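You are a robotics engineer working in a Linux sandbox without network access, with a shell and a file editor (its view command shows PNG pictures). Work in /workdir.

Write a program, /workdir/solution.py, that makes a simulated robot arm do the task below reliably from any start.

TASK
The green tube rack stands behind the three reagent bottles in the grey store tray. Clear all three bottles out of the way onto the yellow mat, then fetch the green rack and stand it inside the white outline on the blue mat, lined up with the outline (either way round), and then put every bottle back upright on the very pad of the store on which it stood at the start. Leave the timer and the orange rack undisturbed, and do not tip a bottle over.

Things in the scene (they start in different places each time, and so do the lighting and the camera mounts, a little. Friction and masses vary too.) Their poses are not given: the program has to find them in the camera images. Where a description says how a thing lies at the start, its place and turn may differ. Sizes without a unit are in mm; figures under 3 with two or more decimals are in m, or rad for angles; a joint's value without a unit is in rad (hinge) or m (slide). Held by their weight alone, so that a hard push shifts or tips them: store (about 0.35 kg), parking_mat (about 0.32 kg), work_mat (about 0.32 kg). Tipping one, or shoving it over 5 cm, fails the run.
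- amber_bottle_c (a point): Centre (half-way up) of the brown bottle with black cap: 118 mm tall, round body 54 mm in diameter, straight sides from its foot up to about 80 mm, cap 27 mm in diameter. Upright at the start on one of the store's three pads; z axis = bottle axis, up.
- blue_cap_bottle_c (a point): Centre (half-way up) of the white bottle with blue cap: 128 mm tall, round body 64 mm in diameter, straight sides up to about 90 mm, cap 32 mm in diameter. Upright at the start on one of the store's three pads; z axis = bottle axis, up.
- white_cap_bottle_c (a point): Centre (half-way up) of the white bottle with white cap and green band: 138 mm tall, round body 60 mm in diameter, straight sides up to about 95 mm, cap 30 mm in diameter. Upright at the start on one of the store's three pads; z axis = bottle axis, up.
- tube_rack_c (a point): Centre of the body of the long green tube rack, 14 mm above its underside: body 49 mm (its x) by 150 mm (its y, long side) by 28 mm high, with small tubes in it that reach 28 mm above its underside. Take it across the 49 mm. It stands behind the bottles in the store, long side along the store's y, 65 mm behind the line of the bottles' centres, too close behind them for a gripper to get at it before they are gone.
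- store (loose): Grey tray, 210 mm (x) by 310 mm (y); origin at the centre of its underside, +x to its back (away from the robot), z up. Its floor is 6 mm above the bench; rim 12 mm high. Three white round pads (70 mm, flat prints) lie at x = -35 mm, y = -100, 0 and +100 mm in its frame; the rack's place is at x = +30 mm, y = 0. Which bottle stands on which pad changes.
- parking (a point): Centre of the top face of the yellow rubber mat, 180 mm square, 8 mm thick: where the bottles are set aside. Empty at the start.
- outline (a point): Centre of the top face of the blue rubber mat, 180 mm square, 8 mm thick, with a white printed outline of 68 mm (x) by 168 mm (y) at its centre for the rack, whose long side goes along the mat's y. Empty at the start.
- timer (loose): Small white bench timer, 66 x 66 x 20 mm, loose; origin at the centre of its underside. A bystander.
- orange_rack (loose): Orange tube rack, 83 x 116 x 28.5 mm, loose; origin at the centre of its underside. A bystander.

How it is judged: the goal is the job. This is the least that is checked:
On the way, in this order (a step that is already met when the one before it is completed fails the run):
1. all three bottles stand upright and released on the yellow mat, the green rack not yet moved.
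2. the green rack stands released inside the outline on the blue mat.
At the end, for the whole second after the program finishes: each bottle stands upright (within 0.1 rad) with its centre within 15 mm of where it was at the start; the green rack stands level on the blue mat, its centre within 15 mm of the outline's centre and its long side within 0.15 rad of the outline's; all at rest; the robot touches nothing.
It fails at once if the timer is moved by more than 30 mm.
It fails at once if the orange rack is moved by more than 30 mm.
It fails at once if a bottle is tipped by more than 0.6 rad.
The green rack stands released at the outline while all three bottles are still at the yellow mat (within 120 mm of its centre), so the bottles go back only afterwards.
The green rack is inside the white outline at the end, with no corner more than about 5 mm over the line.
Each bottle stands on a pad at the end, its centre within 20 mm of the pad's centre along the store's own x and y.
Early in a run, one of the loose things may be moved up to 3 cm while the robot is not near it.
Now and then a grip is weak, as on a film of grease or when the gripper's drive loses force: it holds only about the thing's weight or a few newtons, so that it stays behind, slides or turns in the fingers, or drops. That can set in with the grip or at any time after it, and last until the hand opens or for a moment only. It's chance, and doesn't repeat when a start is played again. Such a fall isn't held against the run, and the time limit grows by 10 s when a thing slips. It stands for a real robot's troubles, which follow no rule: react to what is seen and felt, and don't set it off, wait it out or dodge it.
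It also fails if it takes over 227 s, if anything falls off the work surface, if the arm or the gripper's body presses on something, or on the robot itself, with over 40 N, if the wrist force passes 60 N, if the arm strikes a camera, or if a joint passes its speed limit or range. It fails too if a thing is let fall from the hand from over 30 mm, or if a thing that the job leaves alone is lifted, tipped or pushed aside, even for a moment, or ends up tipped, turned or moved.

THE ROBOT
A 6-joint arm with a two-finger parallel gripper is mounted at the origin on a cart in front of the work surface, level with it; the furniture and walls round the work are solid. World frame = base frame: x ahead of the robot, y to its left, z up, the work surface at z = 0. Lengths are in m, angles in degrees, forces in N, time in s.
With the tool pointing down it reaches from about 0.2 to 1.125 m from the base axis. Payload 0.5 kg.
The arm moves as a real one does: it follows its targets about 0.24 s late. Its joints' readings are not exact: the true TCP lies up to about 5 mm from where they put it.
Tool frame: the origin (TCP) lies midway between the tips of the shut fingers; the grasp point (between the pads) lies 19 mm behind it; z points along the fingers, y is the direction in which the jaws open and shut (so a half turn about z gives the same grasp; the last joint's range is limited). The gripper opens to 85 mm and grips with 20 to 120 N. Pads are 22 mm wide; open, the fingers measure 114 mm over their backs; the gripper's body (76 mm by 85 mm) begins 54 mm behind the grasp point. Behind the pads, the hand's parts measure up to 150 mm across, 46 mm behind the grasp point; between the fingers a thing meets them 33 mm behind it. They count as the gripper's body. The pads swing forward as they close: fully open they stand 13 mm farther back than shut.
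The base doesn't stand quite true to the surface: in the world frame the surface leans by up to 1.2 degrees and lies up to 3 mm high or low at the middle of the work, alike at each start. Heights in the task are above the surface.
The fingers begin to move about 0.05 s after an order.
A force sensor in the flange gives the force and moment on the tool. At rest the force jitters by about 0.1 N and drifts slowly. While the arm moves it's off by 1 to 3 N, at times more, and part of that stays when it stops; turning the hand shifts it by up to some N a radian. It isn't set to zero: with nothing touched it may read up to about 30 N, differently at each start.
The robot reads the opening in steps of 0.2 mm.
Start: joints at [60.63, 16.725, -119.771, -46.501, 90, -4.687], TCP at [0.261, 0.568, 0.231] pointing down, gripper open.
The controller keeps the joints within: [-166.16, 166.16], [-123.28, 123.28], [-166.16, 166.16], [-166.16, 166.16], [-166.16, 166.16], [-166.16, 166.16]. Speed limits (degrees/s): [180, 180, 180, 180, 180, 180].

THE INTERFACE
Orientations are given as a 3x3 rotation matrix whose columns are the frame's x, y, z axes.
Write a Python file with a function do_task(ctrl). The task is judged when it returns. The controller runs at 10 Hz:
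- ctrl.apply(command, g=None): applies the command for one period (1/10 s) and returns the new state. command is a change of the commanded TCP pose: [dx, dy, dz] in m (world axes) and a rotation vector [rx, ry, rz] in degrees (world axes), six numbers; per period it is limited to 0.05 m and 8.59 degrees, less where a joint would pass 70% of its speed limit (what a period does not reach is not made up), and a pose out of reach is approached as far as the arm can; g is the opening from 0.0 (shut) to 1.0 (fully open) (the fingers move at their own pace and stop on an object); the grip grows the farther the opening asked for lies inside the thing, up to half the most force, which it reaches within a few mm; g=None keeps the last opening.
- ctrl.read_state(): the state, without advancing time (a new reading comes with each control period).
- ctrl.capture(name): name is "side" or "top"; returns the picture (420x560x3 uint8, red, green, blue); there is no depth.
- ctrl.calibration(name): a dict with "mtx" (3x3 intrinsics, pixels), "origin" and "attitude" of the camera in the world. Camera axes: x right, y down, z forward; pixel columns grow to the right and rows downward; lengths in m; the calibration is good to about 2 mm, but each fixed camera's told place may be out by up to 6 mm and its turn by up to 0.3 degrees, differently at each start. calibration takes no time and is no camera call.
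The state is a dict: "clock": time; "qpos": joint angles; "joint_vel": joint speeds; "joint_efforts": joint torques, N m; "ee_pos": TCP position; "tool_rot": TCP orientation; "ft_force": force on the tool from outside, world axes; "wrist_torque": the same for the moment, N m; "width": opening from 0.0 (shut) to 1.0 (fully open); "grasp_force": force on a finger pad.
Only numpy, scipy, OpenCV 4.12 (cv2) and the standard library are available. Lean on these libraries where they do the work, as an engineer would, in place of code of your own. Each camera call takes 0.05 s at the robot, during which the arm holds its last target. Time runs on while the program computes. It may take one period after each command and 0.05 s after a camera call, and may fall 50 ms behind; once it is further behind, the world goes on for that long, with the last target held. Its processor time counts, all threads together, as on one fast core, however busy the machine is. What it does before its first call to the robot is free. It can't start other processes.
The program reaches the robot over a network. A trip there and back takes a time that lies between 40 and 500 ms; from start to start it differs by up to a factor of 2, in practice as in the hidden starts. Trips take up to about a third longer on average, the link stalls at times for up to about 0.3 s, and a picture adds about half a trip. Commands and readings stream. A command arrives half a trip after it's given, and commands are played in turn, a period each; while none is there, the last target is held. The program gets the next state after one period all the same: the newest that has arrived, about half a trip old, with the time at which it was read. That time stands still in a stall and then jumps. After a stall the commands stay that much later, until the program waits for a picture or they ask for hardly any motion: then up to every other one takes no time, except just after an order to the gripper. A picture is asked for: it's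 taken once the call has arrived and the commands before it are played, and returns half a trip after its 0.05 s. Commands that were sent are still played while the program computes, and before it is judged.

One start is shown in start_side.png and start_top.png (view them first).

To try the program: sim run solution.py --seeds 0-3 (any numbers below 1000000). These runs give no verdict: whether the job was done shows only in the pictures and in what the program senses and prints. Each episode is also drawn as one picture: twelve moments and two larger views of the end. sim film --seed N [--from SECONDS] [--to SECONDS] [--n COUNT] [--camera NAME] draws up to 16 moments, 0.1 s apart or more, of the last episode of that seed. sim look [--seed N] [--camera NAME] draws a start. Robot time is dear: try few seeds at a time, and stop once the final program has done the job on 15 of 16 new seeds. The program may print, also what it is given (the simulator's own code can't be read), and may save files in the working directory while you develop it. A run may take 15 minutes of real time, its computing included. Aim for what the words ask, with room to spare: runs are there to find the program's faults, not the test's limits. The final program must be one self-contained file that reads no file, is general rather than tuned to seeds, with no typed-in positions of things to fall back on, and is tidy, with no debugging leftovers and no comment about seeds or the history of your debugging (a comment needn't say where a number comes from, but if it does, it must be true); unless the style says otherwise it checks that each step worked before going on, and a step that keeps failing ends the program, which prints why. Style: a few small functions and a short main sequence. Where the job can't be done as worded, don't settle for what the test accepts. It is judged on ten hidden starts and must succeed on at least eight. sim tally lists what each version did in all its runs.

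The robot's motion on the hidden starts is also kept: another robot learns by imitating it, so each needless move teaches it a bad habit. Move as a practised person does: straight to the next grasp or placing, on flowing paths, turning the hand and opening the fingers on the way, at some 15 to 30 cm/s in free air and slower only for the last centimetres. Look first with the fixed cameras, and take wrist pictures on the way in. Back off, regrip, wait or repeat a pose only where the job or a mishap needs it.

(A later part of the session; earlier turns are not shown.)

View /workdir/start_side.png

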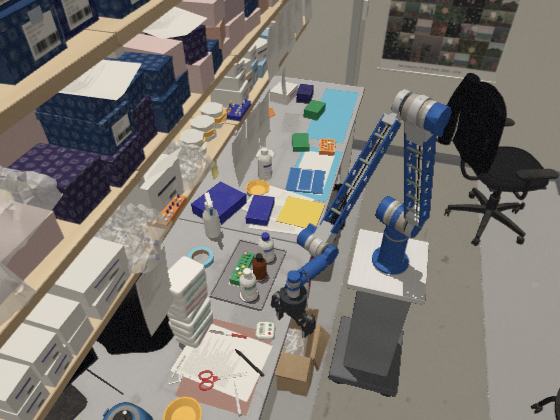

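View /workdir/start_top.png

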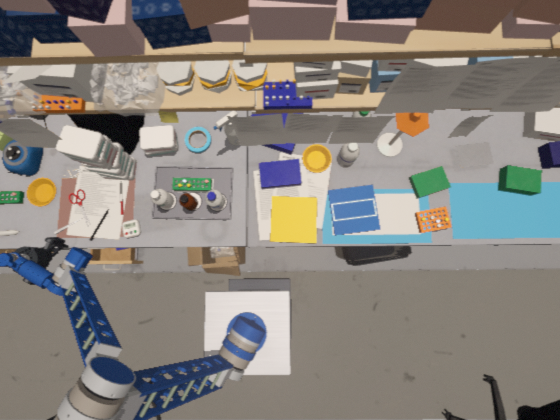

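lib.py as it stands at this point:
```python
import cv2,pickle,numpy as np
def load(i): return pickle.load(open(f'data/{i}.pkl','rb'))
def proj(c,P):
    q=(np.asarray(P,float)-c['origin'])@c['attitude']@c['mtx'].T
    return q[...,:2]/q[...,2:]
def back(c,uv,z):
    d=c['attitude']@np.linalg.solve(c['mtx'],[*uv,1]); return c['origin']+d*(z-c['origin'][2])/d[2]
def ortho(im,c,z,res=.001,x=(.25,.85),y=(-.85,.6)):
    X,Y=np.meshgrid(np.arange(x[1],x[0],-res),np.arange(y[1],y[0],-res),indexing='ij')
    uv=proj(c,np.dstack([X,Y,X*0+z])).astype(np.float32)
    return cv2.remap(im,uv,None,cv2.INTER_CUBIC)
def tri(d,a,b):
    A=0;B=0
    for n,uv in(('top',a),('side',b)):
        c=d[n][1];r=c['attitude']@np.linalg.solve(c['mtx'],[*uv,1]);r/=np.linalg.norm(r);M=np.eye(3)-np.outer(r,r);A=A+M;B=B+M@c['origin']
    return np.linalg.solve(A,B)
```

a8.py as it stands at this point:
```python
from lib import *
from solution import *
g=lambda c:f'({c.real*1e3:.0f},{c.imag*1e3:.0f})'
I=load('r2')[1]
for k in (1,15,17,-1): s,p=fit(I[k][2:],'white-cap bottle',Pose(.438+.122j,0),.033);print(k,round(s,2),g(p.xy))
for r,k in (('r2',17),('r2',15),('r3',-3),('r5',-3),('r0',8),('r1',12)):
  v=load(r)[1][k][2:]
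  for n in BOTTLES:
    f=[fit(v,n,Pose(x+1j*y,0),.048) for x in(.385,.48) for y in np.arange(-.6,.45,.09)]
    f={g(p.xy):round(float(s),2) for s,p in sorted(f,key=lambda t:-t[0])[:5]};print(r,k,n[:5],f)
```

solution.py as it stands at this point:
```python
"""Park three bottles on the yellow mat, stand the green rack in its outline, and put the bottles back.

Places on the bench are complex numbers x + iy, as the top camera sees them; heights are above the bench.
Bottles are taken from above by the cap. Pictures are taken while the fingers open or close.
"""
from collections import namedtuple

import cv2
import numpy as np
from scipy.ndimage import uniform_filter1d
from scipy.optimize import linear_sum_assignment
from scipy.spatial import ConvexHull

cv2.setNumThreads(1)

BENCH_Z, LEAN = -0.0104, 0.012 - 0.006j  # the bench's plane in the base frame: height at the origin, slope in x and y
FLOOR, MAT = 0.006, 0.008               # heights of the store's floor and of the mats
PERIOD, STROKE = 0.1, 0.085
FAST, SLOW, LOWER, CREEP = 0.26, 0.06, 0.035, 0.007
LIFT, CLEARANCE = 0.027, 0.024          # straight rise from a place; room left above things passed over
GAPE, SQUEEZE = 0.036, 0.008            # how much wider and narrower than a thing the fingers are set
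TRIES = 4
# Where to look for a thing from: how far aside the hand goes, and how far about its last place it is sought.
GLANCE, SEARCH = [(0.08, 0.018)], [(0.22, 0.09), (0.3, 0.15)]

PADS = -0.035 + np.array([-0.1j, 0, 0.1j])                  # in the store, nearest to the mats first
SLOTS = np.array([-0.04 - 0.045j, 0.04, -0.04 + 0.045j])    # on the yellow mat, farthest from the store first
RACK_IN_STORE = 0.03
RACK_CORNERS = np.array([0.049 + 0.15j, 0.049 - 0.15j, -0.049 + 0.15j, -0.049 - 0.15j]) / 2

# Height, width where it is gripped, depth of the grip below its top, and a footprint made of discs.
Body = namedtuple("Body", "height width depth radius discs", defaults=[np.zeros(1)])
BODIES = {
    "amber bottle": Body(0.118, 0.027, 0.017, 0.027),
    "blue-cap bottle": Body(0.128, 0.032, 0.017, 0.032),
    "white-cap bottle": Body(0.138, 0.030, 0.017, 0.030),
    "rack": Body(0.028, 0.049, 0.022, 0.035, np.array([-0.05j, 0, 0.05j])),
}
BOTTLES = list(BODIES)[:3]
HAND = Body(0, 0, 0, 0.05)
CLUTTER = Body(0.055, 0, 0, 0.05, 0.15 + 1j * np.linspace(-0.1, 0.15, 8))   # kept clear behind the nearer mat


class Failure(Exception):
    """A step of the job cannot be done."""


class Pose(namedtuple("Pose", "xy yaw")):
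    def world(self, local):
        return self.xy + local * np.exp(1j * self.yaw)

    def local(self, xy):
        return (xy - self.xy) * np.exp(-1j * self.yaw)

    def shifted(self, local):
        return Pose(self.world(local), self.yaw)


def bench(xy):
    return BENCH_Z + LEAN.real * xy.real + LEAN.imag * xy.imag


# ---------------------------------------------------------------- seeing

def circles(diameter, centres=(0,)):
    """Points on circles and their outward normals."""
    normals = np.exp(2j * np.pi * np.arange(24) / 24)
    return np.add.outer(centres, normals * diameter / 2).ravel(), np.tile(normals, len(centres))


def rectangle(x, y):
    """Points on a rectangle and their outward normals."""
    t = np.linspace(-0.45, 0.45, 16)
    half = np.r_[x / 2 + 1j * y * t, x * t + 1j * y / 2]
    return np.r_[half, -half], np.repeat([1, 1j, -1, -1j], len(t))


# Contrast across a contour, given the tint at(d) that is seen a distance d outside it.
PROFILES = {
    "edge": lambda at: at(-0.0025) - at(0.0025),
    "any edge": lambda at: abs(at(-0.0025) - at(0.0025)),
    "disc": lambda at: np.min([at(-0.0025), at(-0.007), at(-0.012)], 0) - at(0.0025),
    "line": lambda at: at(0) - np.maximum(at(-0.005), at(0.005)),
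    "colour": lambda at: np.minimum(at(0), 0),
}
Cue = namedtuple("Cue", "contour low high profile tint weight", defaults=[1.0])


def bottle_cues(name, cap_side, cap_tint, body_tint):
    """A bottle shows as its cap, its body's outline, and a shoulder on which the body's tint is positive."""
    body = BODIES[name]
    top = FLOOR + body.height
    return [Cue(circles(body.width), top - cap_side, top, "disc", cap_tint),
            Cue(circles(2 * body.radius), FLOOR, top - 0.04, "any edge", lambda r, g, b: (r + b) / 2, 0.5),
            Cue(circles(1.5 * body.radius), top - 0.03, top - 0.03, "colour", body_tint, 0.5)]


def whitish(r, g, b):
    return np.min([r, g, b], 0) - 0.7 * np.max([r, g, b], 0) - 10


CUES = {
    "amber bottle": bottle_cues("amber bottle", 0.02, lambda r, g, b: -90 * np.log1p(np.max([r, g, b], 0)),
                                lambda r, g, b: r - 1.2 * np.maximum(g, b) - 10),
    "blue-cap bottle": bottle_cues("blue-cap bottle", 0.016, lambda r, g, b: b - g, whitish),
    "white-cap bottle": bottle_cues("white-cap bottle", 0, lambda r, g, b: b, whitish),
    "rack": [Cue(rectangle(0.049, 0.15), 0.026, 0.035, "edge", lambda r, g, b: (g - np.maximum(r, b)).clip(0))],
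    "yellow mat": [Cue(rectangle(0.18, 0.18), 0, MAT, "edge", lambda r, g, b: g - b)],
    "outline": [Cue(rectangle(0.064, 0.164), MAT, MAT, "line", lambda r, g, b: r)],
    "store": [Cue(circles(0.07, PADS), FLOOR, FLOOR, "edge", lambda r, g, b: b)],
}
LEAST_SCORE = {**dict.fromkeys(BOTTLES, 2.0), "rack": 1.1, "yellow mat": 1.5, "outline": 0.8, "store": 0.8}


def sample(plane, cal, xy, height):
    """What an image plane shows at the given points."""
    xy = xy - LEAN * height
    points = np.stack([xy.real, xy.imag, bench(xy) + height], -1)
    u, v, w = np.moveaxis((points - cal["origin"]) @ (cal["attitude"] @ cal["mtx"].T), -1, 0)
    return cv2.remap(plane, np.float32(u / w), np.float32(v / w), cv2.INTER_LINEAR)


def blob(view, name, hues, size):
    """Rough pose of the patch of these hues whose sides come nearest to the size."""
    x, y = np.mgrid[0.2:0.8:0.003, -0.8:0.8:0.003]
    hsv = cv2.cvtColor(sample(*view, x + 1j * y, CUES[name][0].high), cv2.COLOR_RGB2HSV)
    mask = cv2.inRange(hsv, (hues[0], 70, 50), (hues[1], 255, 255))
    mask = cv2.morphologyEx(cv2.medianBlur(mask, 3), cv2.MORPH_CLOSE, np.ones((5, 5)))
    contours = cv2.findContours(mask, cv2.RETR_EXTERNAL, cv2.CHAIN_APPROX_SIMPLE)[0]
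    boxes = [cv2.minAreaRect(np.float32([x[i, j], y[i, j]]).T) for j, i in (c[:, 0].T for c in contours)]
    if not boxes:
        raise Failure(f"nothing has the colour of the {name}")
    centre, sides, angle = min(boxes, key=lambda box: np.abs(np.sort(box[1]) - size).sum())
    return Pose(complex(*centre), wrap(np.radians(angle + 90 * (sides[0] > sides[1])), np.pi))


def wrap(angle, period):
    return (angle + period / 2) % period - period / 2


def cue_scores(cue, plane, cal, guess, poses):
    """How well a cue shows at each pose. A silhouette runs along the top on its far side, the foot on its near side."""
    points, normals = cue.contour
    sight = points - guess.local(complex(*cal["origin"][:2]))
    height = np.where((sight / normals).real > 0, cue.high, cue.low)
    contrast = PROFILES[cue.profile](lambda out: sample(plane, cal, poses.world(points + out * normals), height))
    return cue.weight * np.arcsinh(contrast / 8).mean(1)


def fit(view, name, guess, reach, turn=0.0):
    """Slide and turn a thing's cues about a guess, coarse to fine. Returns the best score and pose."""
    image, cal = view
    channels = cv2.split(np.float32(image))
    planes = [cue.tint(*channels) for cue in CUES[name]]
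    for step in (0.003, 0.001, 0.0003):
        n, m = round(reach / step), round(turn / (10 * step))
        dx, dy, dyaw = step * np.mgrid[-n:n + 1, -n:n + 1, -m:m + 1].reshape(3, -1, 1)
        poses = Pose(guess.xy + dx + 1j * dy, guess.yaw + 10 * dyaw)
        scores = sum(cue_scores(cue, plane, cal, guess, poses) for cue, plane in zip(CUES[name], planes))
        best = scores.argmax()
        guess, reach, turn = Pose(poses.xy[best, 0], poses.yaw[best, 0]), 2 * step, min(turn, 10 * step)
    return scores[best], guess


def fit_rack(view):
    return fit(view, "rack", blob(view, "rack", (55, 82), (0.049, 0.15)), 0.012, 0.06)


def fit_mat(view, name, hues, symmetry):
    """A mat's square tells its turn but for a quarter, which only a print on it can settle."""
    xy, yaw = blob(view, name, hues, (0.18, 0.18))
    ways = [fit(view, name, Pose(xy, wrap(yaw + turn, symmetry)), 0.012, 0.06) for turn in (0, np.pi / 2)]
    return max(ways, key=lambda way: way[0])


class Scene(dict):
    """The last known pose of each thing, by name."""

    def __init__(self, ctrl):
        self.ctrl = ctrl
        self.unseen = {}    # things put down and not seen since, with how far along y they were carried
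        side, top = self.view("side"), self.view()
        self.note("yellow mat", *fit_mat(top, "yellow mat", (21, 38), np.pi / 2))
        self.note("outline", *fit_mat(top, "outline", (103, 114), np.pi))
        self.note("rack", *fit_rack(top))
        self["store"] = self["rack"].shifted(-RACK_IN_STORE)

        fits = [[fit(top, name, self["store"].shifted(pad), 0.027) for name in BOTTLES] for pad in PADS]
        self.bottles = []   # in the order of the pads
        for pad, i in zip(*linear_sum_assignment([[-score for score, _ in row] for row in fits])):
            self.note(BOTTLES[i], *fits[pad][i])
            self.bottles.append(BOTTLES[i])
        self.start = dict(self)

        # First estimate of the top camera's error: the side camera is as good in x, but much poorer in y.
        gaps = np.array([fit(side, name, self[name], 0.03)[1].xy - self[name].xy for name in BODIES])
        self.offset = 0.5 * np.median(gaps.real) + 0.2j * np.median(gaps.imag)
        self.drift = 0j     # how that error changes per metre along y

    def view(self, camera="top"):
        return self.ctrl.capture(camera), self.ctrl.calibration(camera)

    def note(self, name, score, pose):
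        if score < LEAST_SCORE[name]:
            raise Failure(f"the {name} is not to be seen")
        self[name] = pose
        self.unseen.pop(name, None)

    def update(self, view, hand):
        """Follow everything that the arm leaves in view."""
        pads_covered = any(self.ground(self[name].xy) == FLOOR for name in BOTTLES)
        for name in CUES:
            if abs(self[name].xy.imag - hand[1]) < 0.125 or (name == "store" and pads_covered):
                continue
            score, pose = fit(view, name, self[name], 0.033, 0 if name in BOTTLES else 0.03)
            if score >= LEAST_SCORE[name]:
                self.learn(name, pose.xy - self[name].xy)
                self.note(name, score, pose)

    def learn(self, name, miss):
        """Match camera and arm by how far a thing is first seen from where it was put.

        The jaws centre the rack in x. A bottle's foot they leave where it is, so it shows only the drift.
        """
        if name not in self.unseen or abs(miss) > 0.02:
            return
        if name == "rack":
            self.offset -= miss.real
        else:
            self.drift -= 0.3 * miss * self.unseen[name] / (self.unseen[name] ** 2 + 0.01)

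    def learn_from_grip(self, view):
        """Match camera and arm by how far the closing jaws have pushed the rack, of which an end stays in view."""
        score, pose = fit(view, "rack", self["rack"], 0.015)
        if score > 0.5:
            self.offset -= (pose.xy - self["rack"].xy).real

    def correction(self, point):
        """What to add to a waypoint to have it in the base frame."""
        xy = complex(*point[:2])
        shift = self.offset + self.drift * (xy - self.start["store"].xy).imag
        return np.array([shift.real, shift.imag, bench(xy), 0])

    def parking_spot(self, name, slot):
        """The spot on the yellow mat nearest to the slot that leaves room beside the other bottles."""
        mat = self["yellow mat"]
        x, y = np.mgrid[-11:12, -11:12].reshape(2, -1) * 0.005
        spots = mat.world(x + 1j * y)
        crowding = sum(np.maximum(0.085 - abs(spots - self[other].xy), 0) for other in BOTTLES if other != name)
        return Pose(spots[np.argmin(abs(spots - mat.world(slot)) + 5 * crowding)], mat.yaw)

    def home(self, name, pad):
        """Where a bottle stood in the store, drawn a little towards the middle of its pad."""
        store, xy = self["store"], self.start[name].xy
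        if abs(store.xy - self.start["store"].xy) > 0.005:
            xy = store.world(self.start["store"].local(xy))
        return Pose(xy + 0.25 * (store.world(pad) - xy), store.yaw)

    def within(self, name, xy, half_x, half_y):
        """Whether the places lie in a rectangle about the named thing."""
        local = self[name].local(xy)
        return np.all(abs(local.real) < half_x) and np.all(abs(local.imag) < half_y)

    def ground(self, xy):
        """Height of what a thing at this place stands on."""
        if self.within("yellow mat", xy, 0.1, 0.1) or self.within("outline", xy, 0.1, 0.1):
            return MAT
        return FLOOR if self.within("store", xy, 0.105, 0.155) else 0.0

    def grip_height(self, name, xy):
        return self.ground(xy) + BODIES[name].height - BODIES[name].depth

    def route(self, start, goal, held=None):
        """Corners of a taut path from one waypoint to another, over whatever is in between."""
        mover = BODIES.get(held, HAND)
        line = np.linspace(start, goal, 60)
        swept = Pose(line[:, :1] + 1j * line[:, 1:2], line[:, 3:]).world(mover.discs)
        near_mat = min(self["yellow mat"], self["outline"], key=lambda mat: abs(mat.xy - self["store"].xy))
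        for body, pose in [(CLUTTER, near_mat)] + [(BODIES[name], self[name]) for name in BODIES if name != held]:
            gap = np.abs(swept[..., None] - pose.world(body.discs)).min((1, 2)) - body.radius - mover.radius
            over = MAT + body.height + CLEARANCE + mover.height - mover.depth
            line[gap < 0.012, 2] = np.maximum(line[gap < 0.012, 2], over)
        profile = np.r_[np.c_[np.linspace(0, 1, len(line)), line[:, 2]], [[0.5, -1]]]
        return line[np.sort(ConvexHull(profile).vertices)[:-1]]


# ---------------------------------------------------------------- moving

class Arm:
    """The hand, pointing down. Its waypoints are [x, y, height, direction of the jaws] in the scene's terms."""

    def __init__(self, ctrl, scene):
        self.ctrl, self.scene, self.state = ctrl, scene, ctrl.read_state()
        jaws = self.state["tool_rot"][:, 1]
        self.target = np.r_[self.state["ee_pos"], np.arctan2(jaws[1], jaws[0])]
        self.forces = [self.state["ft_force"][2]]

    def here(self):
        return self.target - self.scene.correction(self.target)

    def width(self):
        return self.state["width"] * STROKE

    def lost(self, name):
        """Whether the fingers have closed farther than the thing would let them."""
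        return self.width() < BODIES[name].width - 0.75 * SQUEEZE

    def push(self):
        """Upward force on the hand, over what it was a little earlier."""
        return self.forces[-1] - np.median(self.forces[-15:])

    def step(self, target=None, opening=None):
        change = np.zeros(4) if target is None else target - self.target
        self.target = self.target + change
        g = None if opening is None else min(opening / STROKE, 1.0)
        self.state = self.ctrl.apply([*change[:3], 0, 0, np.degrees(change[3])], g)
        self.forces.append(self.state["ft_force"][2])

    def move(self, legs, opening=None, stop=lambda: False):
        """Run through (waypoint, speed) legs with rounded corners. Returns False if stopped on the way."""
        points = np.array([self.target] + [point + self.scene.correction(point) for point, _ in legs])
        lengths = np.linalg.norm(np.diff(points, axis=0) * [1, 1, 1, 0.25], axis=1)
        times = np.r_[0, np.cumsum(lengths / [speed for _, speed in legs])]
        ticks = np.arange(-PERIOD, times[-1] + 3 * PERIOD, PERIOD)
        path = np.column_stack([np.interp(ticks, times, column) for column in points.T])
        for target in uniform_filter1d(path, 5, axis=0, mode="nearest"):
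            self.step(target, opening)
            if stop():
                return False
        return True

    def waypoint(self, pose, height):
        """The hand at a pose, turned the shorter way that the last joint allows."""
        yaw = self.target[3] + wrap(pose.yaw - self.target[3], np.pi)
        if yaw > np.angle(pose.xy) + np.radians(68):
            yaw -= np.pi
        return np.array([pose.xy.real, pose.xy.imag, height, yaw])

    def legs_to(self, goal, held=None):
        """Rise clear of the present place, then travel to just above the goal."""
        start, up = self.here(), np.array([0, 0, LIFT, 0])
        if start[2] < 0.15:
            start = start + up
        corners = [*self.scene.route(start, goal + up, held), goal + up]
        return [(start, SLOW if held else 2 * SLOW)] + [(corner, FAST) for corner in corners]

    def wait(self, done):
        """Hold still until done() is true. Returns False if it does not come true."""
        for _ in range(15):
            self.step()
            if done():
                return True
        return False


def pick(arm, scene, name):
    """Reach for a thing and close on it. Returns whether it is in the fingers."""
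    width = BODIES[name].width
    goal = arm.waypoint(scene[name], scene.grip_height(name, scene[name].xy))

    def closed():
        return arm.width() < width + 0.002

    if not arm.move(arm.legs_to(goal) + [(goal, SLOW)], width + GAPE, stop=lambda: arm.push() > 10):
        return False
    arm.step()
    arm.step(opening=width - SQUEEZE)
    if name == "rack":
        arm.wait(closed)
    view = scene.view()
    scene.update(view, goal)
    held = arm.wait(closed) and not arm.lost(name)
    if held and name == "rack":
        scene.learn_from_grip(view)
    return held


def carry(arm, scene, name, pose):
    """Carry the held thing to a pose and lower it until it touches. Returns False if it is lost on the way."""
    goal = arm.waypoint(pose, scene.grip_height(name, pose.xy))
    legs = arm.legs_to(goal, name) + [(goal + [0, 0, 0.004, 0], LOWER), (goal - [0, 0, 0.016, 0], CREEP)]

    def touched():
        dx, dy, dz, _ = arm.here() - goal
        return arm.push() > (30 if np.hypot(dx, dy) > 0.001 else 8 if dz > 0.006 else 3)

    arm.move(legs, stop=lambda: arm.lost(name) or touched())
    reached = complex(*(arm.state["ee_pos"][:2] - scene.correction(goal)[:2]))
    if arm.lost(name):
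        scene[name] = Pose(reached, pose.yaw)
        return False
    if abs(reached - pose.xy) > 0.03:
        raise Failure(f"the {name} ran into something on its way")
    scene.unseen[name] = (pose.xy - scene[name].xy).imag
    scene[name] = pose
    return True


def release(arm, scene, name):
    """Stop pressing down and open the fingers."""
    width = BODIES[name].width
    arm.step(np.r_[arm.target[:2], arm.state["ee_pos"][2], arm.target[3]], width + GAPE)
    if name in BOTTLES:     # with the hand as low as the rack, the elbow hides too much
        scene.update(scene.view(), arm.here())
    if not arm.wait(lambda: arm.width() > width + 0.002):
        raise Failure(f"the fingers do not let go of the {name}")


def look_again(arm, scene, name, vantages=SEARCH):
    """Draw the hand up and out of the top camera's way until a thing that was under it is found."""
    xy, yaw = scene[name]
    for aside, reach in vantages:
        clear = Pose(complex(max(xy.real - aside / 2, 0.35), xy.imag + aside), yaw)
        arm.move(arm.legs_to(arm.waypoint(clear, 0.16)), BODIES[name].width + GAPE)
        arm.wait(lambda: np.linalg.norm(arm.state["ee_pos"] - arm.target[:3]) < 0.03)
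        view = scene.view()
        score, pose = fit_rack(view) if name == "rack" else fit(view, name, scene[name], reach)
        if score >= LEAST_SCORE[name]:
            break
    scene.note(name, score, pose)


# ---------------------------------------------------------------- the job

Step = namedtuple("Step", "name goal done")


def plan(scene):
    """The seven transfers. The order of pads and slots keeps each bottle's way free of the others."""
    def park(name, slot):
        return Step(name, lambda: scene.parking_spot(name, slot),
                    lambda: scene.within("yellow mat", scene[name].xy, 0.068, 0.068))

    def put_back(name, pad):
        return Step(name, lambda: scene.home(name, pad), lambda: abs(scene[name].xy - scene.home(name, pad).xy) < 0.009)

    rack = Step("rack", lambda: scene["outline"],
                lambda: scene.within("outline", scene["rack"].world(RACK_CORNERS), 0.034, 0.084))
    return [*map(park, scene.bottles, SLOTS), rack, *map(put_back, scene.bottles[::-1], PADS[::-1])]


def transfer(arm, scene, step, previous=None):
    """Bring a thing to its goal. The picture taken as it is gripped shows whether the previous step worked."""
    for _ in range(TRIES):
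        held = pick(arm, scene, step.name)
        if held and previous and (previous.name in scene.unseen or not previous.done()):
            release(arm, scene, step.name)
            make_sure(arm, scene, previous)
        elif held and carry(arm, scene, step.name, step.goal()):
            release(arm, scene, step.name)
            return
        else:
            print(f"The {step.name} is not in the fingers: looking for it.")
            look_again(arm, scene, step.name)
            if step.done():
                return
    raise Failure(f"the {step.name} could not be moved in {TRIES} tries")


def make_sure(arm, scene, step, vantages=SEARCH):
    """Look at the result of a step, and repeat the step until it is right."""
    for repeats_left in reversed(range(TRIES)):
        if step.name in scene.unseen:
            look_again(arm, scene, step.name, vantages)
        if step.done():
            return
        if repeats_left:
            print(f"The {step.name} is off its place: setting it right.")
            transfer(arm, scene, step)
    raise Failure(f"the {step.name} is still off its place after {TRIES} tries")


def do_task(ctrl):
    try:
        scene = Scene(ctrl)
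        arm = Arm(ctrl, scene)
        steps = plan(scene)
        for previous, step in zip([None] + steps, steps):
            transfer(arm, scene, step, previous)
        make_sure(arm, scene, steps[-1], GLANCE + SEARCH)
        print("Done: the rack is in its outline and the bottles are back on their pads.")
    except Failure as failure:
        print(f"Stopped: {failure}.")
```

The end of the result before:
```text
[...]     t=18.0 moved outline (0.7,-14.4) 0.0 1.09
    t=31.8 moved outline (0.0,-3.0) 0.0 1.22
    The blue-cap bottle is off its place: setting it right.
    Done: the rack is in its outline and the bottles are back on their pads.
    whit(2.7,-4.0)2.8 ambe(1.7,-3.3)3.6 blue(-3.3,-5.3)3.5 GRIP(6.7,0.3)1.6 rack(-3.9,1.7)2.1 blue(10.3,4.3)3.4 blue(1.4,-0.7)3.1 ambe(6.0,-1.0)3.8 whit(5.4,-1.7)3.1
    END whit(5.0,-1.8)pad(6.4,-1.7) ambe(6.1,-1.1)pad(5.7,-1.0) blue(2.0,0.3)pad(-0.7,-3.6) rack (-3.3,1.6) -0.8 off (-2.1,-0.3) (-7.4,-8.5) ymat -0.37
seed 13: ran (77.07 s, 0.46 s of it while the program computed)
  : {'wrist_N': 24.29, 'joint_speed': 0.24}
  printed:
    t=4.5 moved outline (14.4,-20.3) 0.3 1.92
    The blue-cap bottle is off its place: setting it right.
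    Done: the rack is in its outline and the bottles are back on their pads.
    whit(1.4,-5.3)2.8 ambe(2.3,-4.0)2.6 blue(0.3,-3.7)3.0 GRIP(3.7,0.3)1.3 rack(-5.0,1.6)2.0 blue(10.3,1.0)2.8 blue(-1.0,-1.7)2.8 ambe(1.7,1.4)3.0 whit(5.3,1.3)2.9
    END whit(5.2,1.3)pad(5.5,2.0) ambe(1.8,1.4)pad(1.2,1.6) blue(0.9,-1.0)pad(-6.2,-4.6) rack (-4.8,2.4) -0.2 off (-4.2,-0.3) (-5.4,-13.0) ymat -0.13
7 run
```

```bash
cd /workdir; python3 - <<'E'
s=open('solution.py').read()
def rep(a,b):
    global s
    assert s.count(a)==1,a
    s=s.replace(a,b)
rep('''"line", lambda r, g, b: r)],''','''"line", lambda r, g, b: r),
                Cue(rectangle(0.18, 0.18), 0.004, MAT, "edge", lambda r, g, b: -g)],''')
rep('"outline": 0.8','"outline": 2.2')
rep("            self.offset -= miss.real\n",'            self.drift -= miss.real / (self[name].xy - self.start["store"].xy).imag\n')
rep("0.2j * np.median(gaps.imag)\n","0.2j * np.median(gaps.imag) - OVERREACH\n")
rep("FLOOR, MAT =","OVERREACH = 0.004                       # at the store, the hand is this much farther ahead than the joints tell\nFLOOR, MAT =")
open('solution.py','w').write(s)
E
cat > a10.py <<'E'
from lib import *
from solution import *
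import sys
g=lambda c:f'({c.real*1e3:.0f},{c.imag*1e3:.0f})'
ims=[]
for r in sys.argv[1:]:
    I=[i for i in load('r'+r)[1] if i[0]=='top'];_,p=fit_mat(I[0][2:],'outline',(103,114),np.pi);o=[]
    for i in I[:7]+I[-1:]:
        s,q=fit(i[2:],'outline',p,.033,.03);o.append(g(q.xy-p.xy)+f'{s:.1f}')
    print(r,*o,'rival',[round(float(fit(I[-1][2:],'outline',q.shifted(d),.006)[0]),1) for d in(.02j,-.02j)])
    a=ortho(*I[-1][2:],.003,.0008,(q.xy.real-.1,q.xy.real+.1),(q.xy.imag-.12,q.xy.imag+.12))[:249,:299].copy();cv2.putText(a,r,(3,16),0,.6,(255,0,0),2);ims.append(a)
ims+=[ims[0]*0]*(-len(ims)%4)
cv2.imwrite('t.png',np.vstack([np.hstack(ims[i:i+4]) for i in range(0,len(ims),4)])[...,::-1])
E
python3 a10.py 2 3 4 5 6 7 8 9 10 11 12 13
```

View /workdir/t.png

```text
2 (0,0)5.0 (9,27)4.9 (9,27)4.9 (9,27)4.9 (9,27)4.9 (9,27)4.9 (9,27)4.9 (9,27)3.3 rival [1.7, 1.7]
3 (0,0)4.3 (0,0)4.3 (0,0)4.3 (0,0)4.3 (0,0)4.3 (0,0)4.3 (0,0)4.3 (1,0)3.2 rival [1.8, 1.8]
4 (0,0)4.1 (0,0)4.1 (0,0)4.0 (0,0)4.1 (0,0)3.6 (0,0)4.1 (0,0)4.1 (0,0)4.0 rival [2.0, 2.0]
5 (0,0)3.8 (0,0)3.9 (0,0)3.4 (0,0)3.9 (0,0)3.0 (0,0)3.9 (0,0)3.8 (0,0)3.0 rival [1.6, 1.5]
6 (0,0)3.8 (0,0)3.8 (0,0)3.8 (0,0)3.8 (0,0)3.8 (0,0)3.8 (0,0)3.8 (-0,0)3.5 rival [2.0, 2.2]
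7 (0,0)4.1 (23,8)4.1 (23,8)4.1 (23,8)4.1 (23,8)4.0 (23,8)4.1 (23,8)4.1 (23,8)4.1 rival [2.4, 2.3]
8 (0,0)4.3 (0,0)4.3 (0,0)4.3 (0,0)4.3 (0,0)4.3 (0,0)4.3 (0,0)4.3 (0,0)4.0 rival [2.4, 2.5]
9 (0,0)4.4 (0,0)4.4 (0,0)4.2 (0,0)4.4 (0,0)3.7 (0,0)4.4 (0,0)4.1 (-0,0)4.4 rival [2.3, 1.9]
10 (0,0)3.7 (-14,10)4.5 (-14,10)4.3 (-14,10)4.5 (-14,10)4.2 (-14,10)4.5 (-14,10)4.5 (-14,10)4.3 rival [2.2, 2.2]
11 (0,0)4.2 (0,0)4.2 (0,0)4.0 (0,0)4.3 (0,0)3.4 (0,0)4.3 (0,0)4.0 (0,0)3.9 rival [2.3, 2.3]
12 (0,0)3.5 (0,0)3.5 (0,0)3.3 (0,0)3.5 (0,1)2.8 (0,0)3.5 (0,0)3.1 (0,0)3.4 rival [2.3, 2.3]
13 (0,0)4.1 (14,-20)4.3 (14,-20)4.3 (14,-20)4.3 (14,-20)4.3 (14,-20)4.3 (14,-20)4.3 (14,-20)4.0 rival [2.4, 2.6]
```

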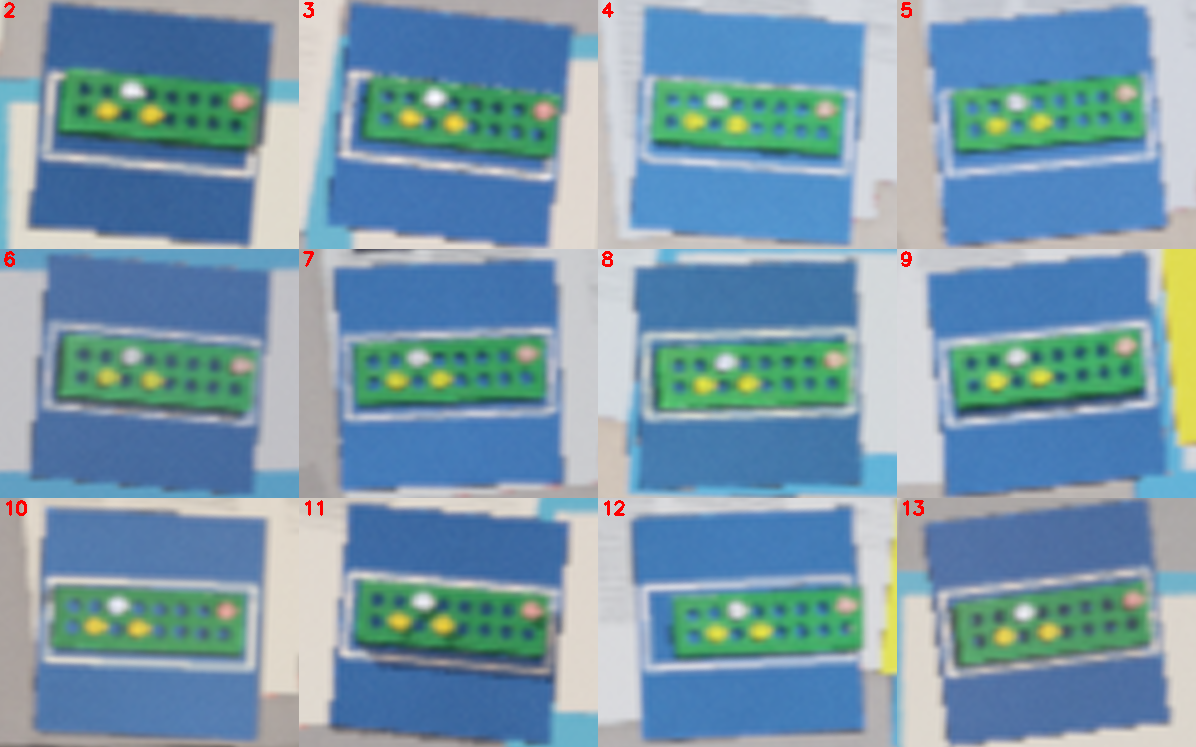

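```bash
cd /workdir; cat solution.py > exp.py; cat >> exp.py <<'E'
_d0=do_task
def do_task(ctrl):
    # grip number -> periods after the grip at which the fingers go slack
    F={1:2,3:13,6:16,9:12};S=dict(n=0,t=99,g=1.)
    class Q:
        def apply(s,c,g=None):
            if g is not None:
                if g<.5 and S['g']>.5: S['n']+=1;S['t']=0
                S['g']=g
            elif S['g']<.5 and S['n'] in F:
                S['t']+=bool(np.any(c));k=S['t']-F[S['n']]
                if k==0: g=S['g']+.011/.085;print('drop at',round(ctrl.read_state()['clock'],1))
                if k==(8 if S['n']==1 else 2): g=S['g']
            return ctrl.apply(c,g)
        def __getattr__(s,k): return getattr(ctrl,k)
    _d0(Q())
E
cat tail.py >> exp.py; sim run exp.py --seeds 12,14,15 | awk '/^seed [0-9]+:/{s=$2+0} /^ +H /{system("mv data/s_"$2".pkl data/e"s".pkl");next} {print}'
```

```text
seed 12: ran (26.28 s, 0.38 s of it while the program computed)
  peaks (forces smoothed over 0.04 s; joint_speed as a share of its limit): {'wrist_N': 8.88, 'joint_speed': 0.25}
  printed:
    t=4.2 moved yellow mat (20.4,9.0) -0.2 2.94
    drop at 4.5
    The white-cap bottle is not in the fingers: looking for it.
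    t=7.8 moved white-cap bottle (2.7,49.3) 0.0 3.31
    drop at 20.1
    The amber bottle is not in the fingers: looking for it.
    t=24.1 moved amber bottle (-107.0,-32.0) 0.0 1.96
    Stopped: the amber bottle is not to be seen.
    whit(-2.0,-5.0)2.8
    END whit(-56.9,-477.6)pad(-85.4,-472.1) ambe(10.6,-140.3)pad(1.2,-139.4) blue(0.3,0.0)pad(-2.5,-2.9) rack (127.5,325.9) 0.1 off (-3.3,-0.3) (-1.2,-3.0) ymat -0.37
seed 14: ran (25.41 s, 0.4 s of it while the program computed)
  peaks (forces smoothed over 0.04 s; joint_speed as a share of its limit): {'wrist_N': 10.48, 'joint_speed': 0.23}
  printed:
    drop at 4.5
    The amber bottle is not in the fingers: looking for it.
    t=8.1 moved amber bottle (15.7,43.3) 0.0 3.67
    t=10.5 moved outline (-14.7,4.7) -0.3 4.65
    drop at 18.9
    The white-cap bottle is not in the fingers: looking for it.
    t=23.1 moved white-cap bottle (-144.7,144.0) 0.0 1.85
    Stopped: the white-cap bottle is not to be seen.
    ambe(3.0,-1.7)3.3
    END ambe(-99.2,-273.2)pad(-118.1,-257.1) whit(-8.6,-160.4)pad(-13.2,-159.6) blue(0.0,0.0)pad(1.8,1.9) rack (32.5,631.8) 7.9 off (-0.9,-1.0) (2.9,-1.7) ymat -0.13
seed 15: ran (28.54 s, 0.3 s of it while the program computed)
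  peaks (forces smoothed over 0.04 s; joint_speed as a share of its limit): {'wrist_N': 10.39, 'joint_speed': 0.23}
  printed:
    t=4.3 moved yellow mat (-12.3,-23.3) 0.0 2.83
    drop at 4.5
    The amber bottle is not in the fingers: looking for it.
    t=8.5 moved amber bottle (2.3,54.0) 0.0 2.92
    drop at 21.9
    The white-cap bottle is not in the fingers: looking for it.
    t=26.2 moved white-cap bottle (108.0,-88.0) 0.0 1.67
    Stopped: the white-cap bottle is not to be seen.
    ambe(-2.4,-5.0)2.7
    END ambe(-76.4,-592.4)pad(-54.2,-586.7) whit(4.1,-151.4)pad(11.0,-150.7) blue(0.0,0.0)pad(-0.4,2.3) rack (109.8,389.2) 0.8 off (-7.3,0.2) (-1.2,-2.5) ymat -0.42
seed 12 drawn, picture: /workdir/pics/film_45_12.png
seed 14 drawn, picture: /workdir/pics/film_45_14.png
seed 15 drawn, picture: /workdir/pics/film_45_15.png
3 run
```

```bash
cd /workdir; python3 -c "
from lib import *
np.set_printoptions(precision=1,suppress=True,linewidth=200,threshold=99999)
cv2.imwrite('t.png',np.vstack([np.hstack([ortho(*load(r)[1][k][2:],0,.001,(.28,.62),(-.3,.4))[:339,:699] for k in(-4,-1)]) for r in('e12','e14','e15')])[...,::-1])
L,I=load('e12');print(L[(L[:,0]>19.6)&(L[:,0]<21.2),:13])"
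```

View /workdir/t.png

```text
[[ 19.6   0.5  -7.4   9.7 460.  158.  105.    2.7   5.5  -3.2  24.6  59.   -1. ]
 [ 19.7   0.9 -12.5   9.5 458.6 157.7 110.6   1.9   5.5  -4.1  24.6  59.   -1. ]
 [ 19.8   1.2 -17.6   9.2 459.  157.8 118.9   2.8   6.3  -4.1  24.6  59.   -1. ]
 [ 19.9   1.6 -22.7   7.  461.1 155.3 129.7   2.3   6.6  -3.4  24.6  59.   -1. ]
 [ 20.1   1.8 -25.4   4.6 463.4 145.5 142.    2.4   8.7  -2.1  24.6  59.   -1. ]
 [ 20.1   1.8 -25.5   4.3 465.3 131.6 151.6   1.5   6.3  -2.7  24.6  59.   -1. ]
 [ 20.2   1.8 -25.6   3.4 467.2 113.3 159.9   4.    5.4  -1.6  24.6  59.   30. ]
 [ 20.4   1.8 -25.6   2.5 469.4  91.7 166.7   0.    7.4  -1.4  24.6  59.   -1. ]
 [ 20.5   1.8 -25.7   1.6 471.5  66.7 172.6   1.1   6.    0.   29.9   0.   19. ]
 [ 20.5   1.8 -25.8   0.7 472.5  52.9 175.1   3.6   8.2   0.1  29.9   0.   -1. ]
 [ 20.6   1.8 -25.9   0.2 474.9  20.1 179.8   3.1   6.2  -1.8  19.9   0.   -1. ]
 [ 20.8  -1.8   4.9  -0.1 476.7  -5.1 182.3   1.9   4.6  -1.2  19.    0.   63. ]
 [ 20.9  -3.5   9.7  -0.1 478.5 -30.6 184.2   1.8   6.4  -1.9  19.    0.   63. ]
 [ 20.9  -5.3  14.6  -0.2 480.1 -53.7 186.4   2.7   5.9  -1.2  29.7   0.   63. ]
 [ 21.   -7.1  19.5  -0.3 480.2 -63.3 187.2   2.5   6.7  -1.5  39.7   0.   63. ]
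 [ 21.1  -8.8  24.4  -0.3 479.4 -68.4 187.1   2.    6.6  -1.9  59.4   0.   63. ]]
```

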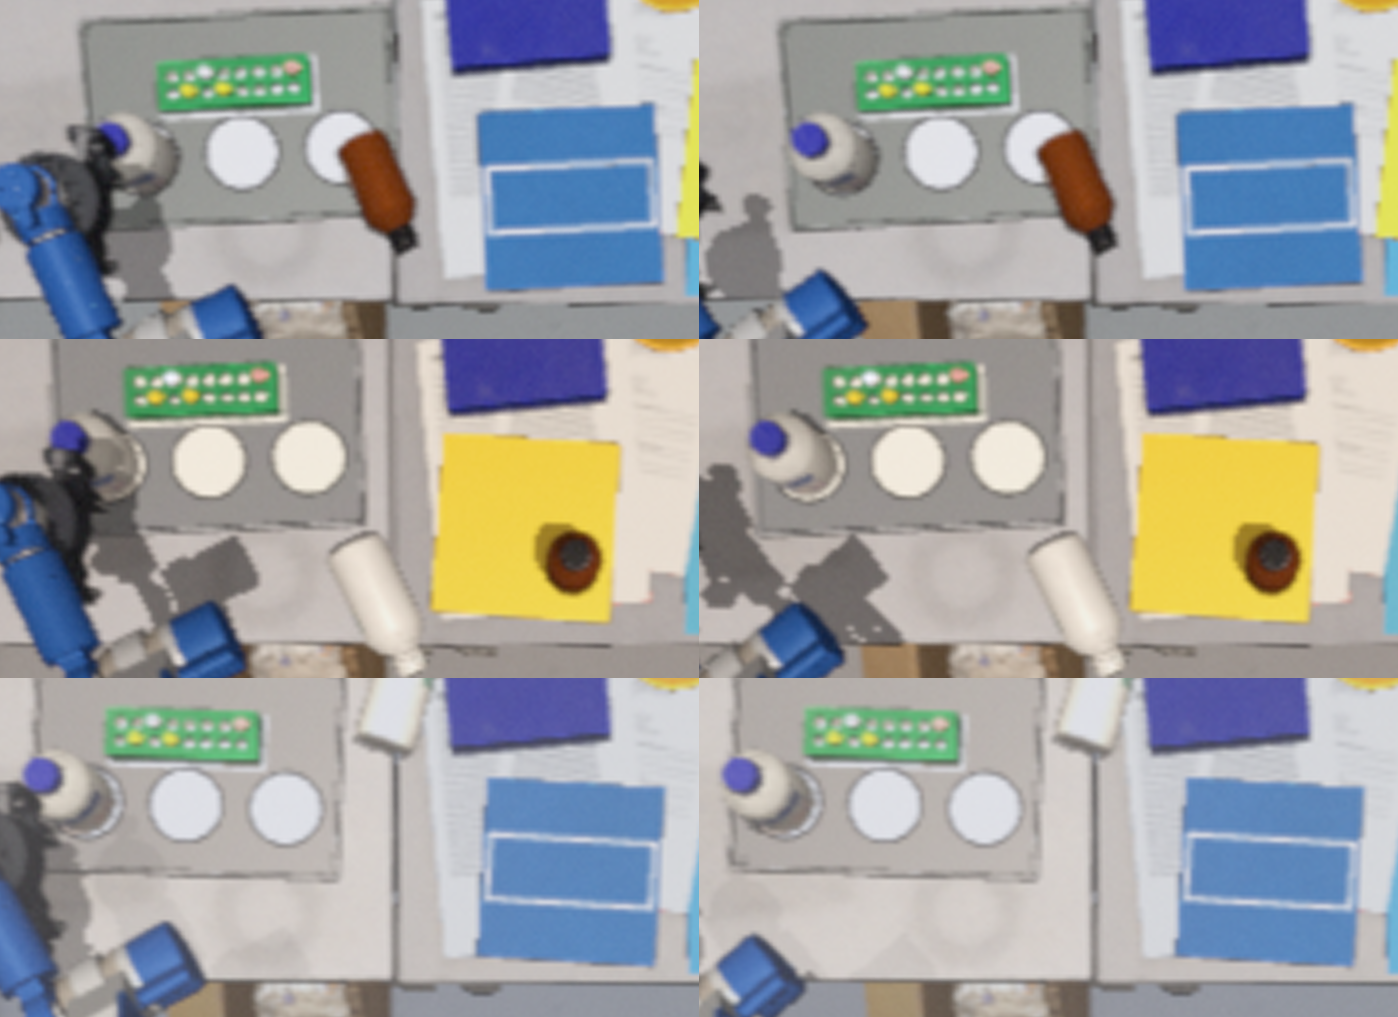

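```bash
cd /workdir; cat solution.py > exp.py; cat >> exp.py <<'E'
_d0=do_task;_c=carry
def do_task(ctrl):
    global carry
    S=dict(n=0,k=9,g=1.,arm=None)
    F={1:lambda y:y<-.04,'rack':lambda y:y<.12}
    def carry(a,s,n,p):
        S['n']+=1;S['arm']=F.pop(S['n'],None) or F.pop(n,None);return _c(a,s,n,p)
    class Q:
        def apply(s,c,g=None):
            S['k']+=1
            if g is not None: S['g']=g
            elif S['arm'] and S['arm'](ctrl.read_state()['ee_pos'][1]):
                S['arm']=None;S['k']=0;g=S['g']+.011/.085;print('drop at',ctrl.read_state()['ee_pos'].round(3))
            elif S['k']==2: g=S['g']
            return ctrl.apply(c,g)
        def __getattr__(s,k): return getattr(ctrl,k)
    _d0(Q())
E
cat tail.py >> exp.py; sim run exp.py --seeds 12,14,15 | awk '/^seed [0-9]+:/{s=$2+0} /^ +H /{system("mv data/s_"$2".pkl data/e"s".pkl");next} {print}'
python3 -c "
from lib import *
cv2.imwrite('t.png',np.vstack([ortho(*load(r)[1][-1][2:],0,.001,(.28,.62),(-.6,.45)) for r in('e12','e14','e15')])[...,::-1])"
```

View /workdir/t.png

```text
seed 12: ran (12.16 s, 0.32 s of it while the program computed)
  peaks (forces smoothed over 0.04 s; joint_speed as a share of its limit): {'wrist_N': 8.04, 'joint_speed': 0.25}
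  printed:
    t=4.2 moved yellow mat (20.4,9.0) -0.2 2.94
    drop at [ 0.462 -0.06   0.153]
    The white-cap bottle is not in the fingers: looking for it.
    t=10.0 moved white-cap bottle (-49.0,21.7) 0.0 1.74
    Stopped: the white-cap bottle is not to be seen.
    
    END whit(-29.0,-268.1)pad(-44.9,-264.6) ambe(0.0,0.0)pad(-0.9,1.4) blue(0.0,0.0)pad(-2.8,-2.8) rack (127.2,325.9) 0.4 off (-3.3,-0.3) (0.0,0.0) ymat -0.37
seed 14: ran (12.37 s, 0.24 s of it while the program computed)
  peaks (forces smoothed over 0.04 s; joint_speed as a share of its limit): {'wrist_N': 7.55, 'joint_speed': 0.23}
  printed:
    drop at [ 0.434 -0.052  0.131]
    The amber bottle is not in the fingers: looking for it.
    t=10.1 moved amber bottle (135.0,95.3) 0.0 -0.25
    Stopped: the amber bottle is not to be seen.
    
    END ambe(-96.7,-262.8)pad(-115.3,-246.8) whit(0.0,0.0)pad(0.7,0.4) blue(0.0,0.0)pad(1.8,1.9) rack (21.2,634.8) 7.5 off (-0.9,-1.0) (0.0,0.0) ymat -0.13
seed 15: ran (13.6 s, 0.29 s of it while the program computed)
  peaks (forces smoothed over 0.04 s; joint_speed as a share of its limit): {'wrist_N': 9.13, 'joint_speed': 0.23}
  printed:
    t=4.3 moved yellow mat (-12.3,-23.3) 0.0 2.83
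    drop at [ 0.458 -0.059  0.131]
    The amber bottle is not in the fingers: looking for it.
    t=11.2 moved amber bottle (108.6,-23.3) 0.0 1.23
    Stopped: the amber bottle is not to be seen.
    
    END ambe(-44.4,-354.2)pad(-32.8,-347.3) whit(0.0,0.0)pad(0.3,0.3) blue(0.0,0.0)pad(-0.4,2.3) rack (109.8,389.2) 0.8 off (-7.3,0.2) (0.0,0.0) ymat -0.42
seed 12 drawn, picture: /workdir/pics/film_48_12.png
seed 14 drawn, picture: /workdir/pics/film_48_14.png
seed 15 drawn, picture: /workdir/pics/film_48_15.png
3 run
```

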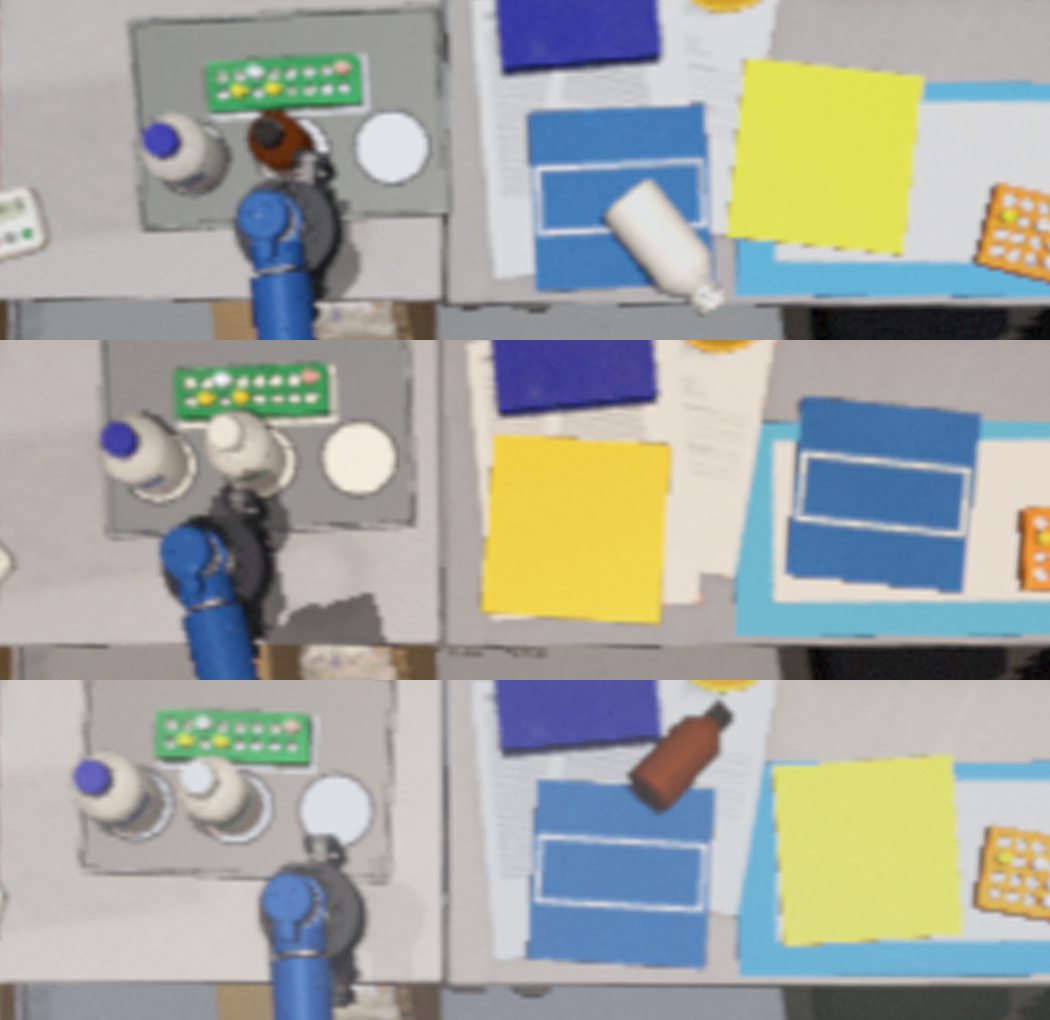

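```bash
cd /workdir; n=$(wc -l < solution.py); tail -n +$((n+1)) exp.py > exptail.py
sed -i 's/^FAST, SLOW, LOWER, CREEP = 0.26, /FAST, CALM, SLOW, LOWER, CREEP = 0.26, 0.17, /; s/\[(corner, FAST) for corner/[(corner, CALM if held in BOTTLES else FAST) for corner/' solution.py
cat solution.py exptail.py > exp.py; sim run exp.py --seeds 12,14,15 | awk '/^seed [0-9]+:/{s=$2+0} /^ +H /{system("mv data/s_"$2".pkl data/e"s".pkl");next} {print}'
python3 -c "
from lib import *
cv2.imwrite('t.png',np.vstack([ortho(*load(r)[1][-1][2:],0,.001,(.28,.62),(-.6,.45)) for r in('e12','e14','e15')])[...,::-1])"
```

View /workdir/t.png

```text
seed 12: ran (12.17 s, 0.23 s of it while the program computed)
  peaks (forces smoothed over 0.04 s; joint_speed as a share of its limit): {'wrist_N': 8.27, 'joint_speed': 0.25}
  printed:
    t=4.2 moved yellow mat (20.4,9.0) -0.2 2.94
    drop at [ 0.462 -0.052  0.153]
    The white-cap bottle is not in the fingers: looking for it.
    t=10.0 moved white-cap bottle (-50.3,8.3) 0.0 1.72
    Stopped: the white-cap bottle is not to be seen.
    
    END whit(-23.7,-210.5)pad(-36.2,-207.4) ambe(0.0,0.0)pad(-0.9,1.4) blue(0.0,0.0)pad(-2.8,-2.8) rack (127.2,325.9) 0.4 off (-3.3,-0.3) (0.0,0.0) ymat -0.37
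seed 14: ran (12.68 s, 0.25 s of it while the program computed)
  peaks (forces smoothed over 0.04 s; joint_speed as a share of its limit): {'wrist_N': 7.55, 'joint_speed': 0.23}
  printed:
    drop at [ 0.435 -0.045  0.131]
    The amber bottle is not in the fingers: looking for it.
    t=10.4 moved amber bottle (-104.0,154.4) 0.0 1.06
    Stopped: the amber bottle is not to be seen.
    
    END ambe(-89.8,-240.8)pad(-107.7,-225.0) whit(0.0,0.0)pad(0.7,0.4) blue(0.0,0.0)pad(1.8,1.9) rack (21.2,634.8) 7.5 off (-0.9,-1.0) (0.0,0.0) ymat -0.13
seed 15: ran (94.02 s, 1.18 s of it while the program computed)
  peaks (forces smoothed over 0.04 s; joint_speed as a share of its limit): {'wrist_N': 15.48, 'joint_speed': 0.23}
  printed:
    t=4.3 moved yellow mat (-12.3,-23.3) 0.0 2.83
    drop at [ 0.459 -0.048  0.131]
    The amber bottle is not in the fingers: looking for it.
    t=10.0 moved amber bottle (-17.3,35.3) 0.0 2.53
    drop at [0.52  0.114 0.072]
    The rack is not in the fingers: looking for it.
    t=50.1 moved rack (15.2,42.2) -1.2 2.16
    Done: the rack is in its outline and the bottles are back on their pads.
    ambe(-3.3,-2.7)2.7 whit(-0.3,-7.0)3.3 blue(0.0,-8.0)3.5 GRIP(-4.0,1.0)1.4 GRIP(0.3,0.0)1.0 rack(-0.7,1.3)2.2 blue(1.3,3.7)3.1 whit(1.3,2.0)2.8 ambe(2.0,-2.0)3.0
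    END ambe(2.7,-4.2)pad(-0.4,4.6) whit(1.0,1.9)pad(2.2,2.4) blue(1.0,3.1)pad(1.8,5.6) rack (-0.8,1.0) 0.4 off (-3.6,0.2) (-5.7,-11.3) ymat -0.42
seed 12 drawn, picture: /workdir/pics/film_51_12.png
seed 14 drawn, picture: /workdir/pics/film_51_14.png
seed 15 drawn, picture: /workdir/pics/film_51_15.png
3 run
```

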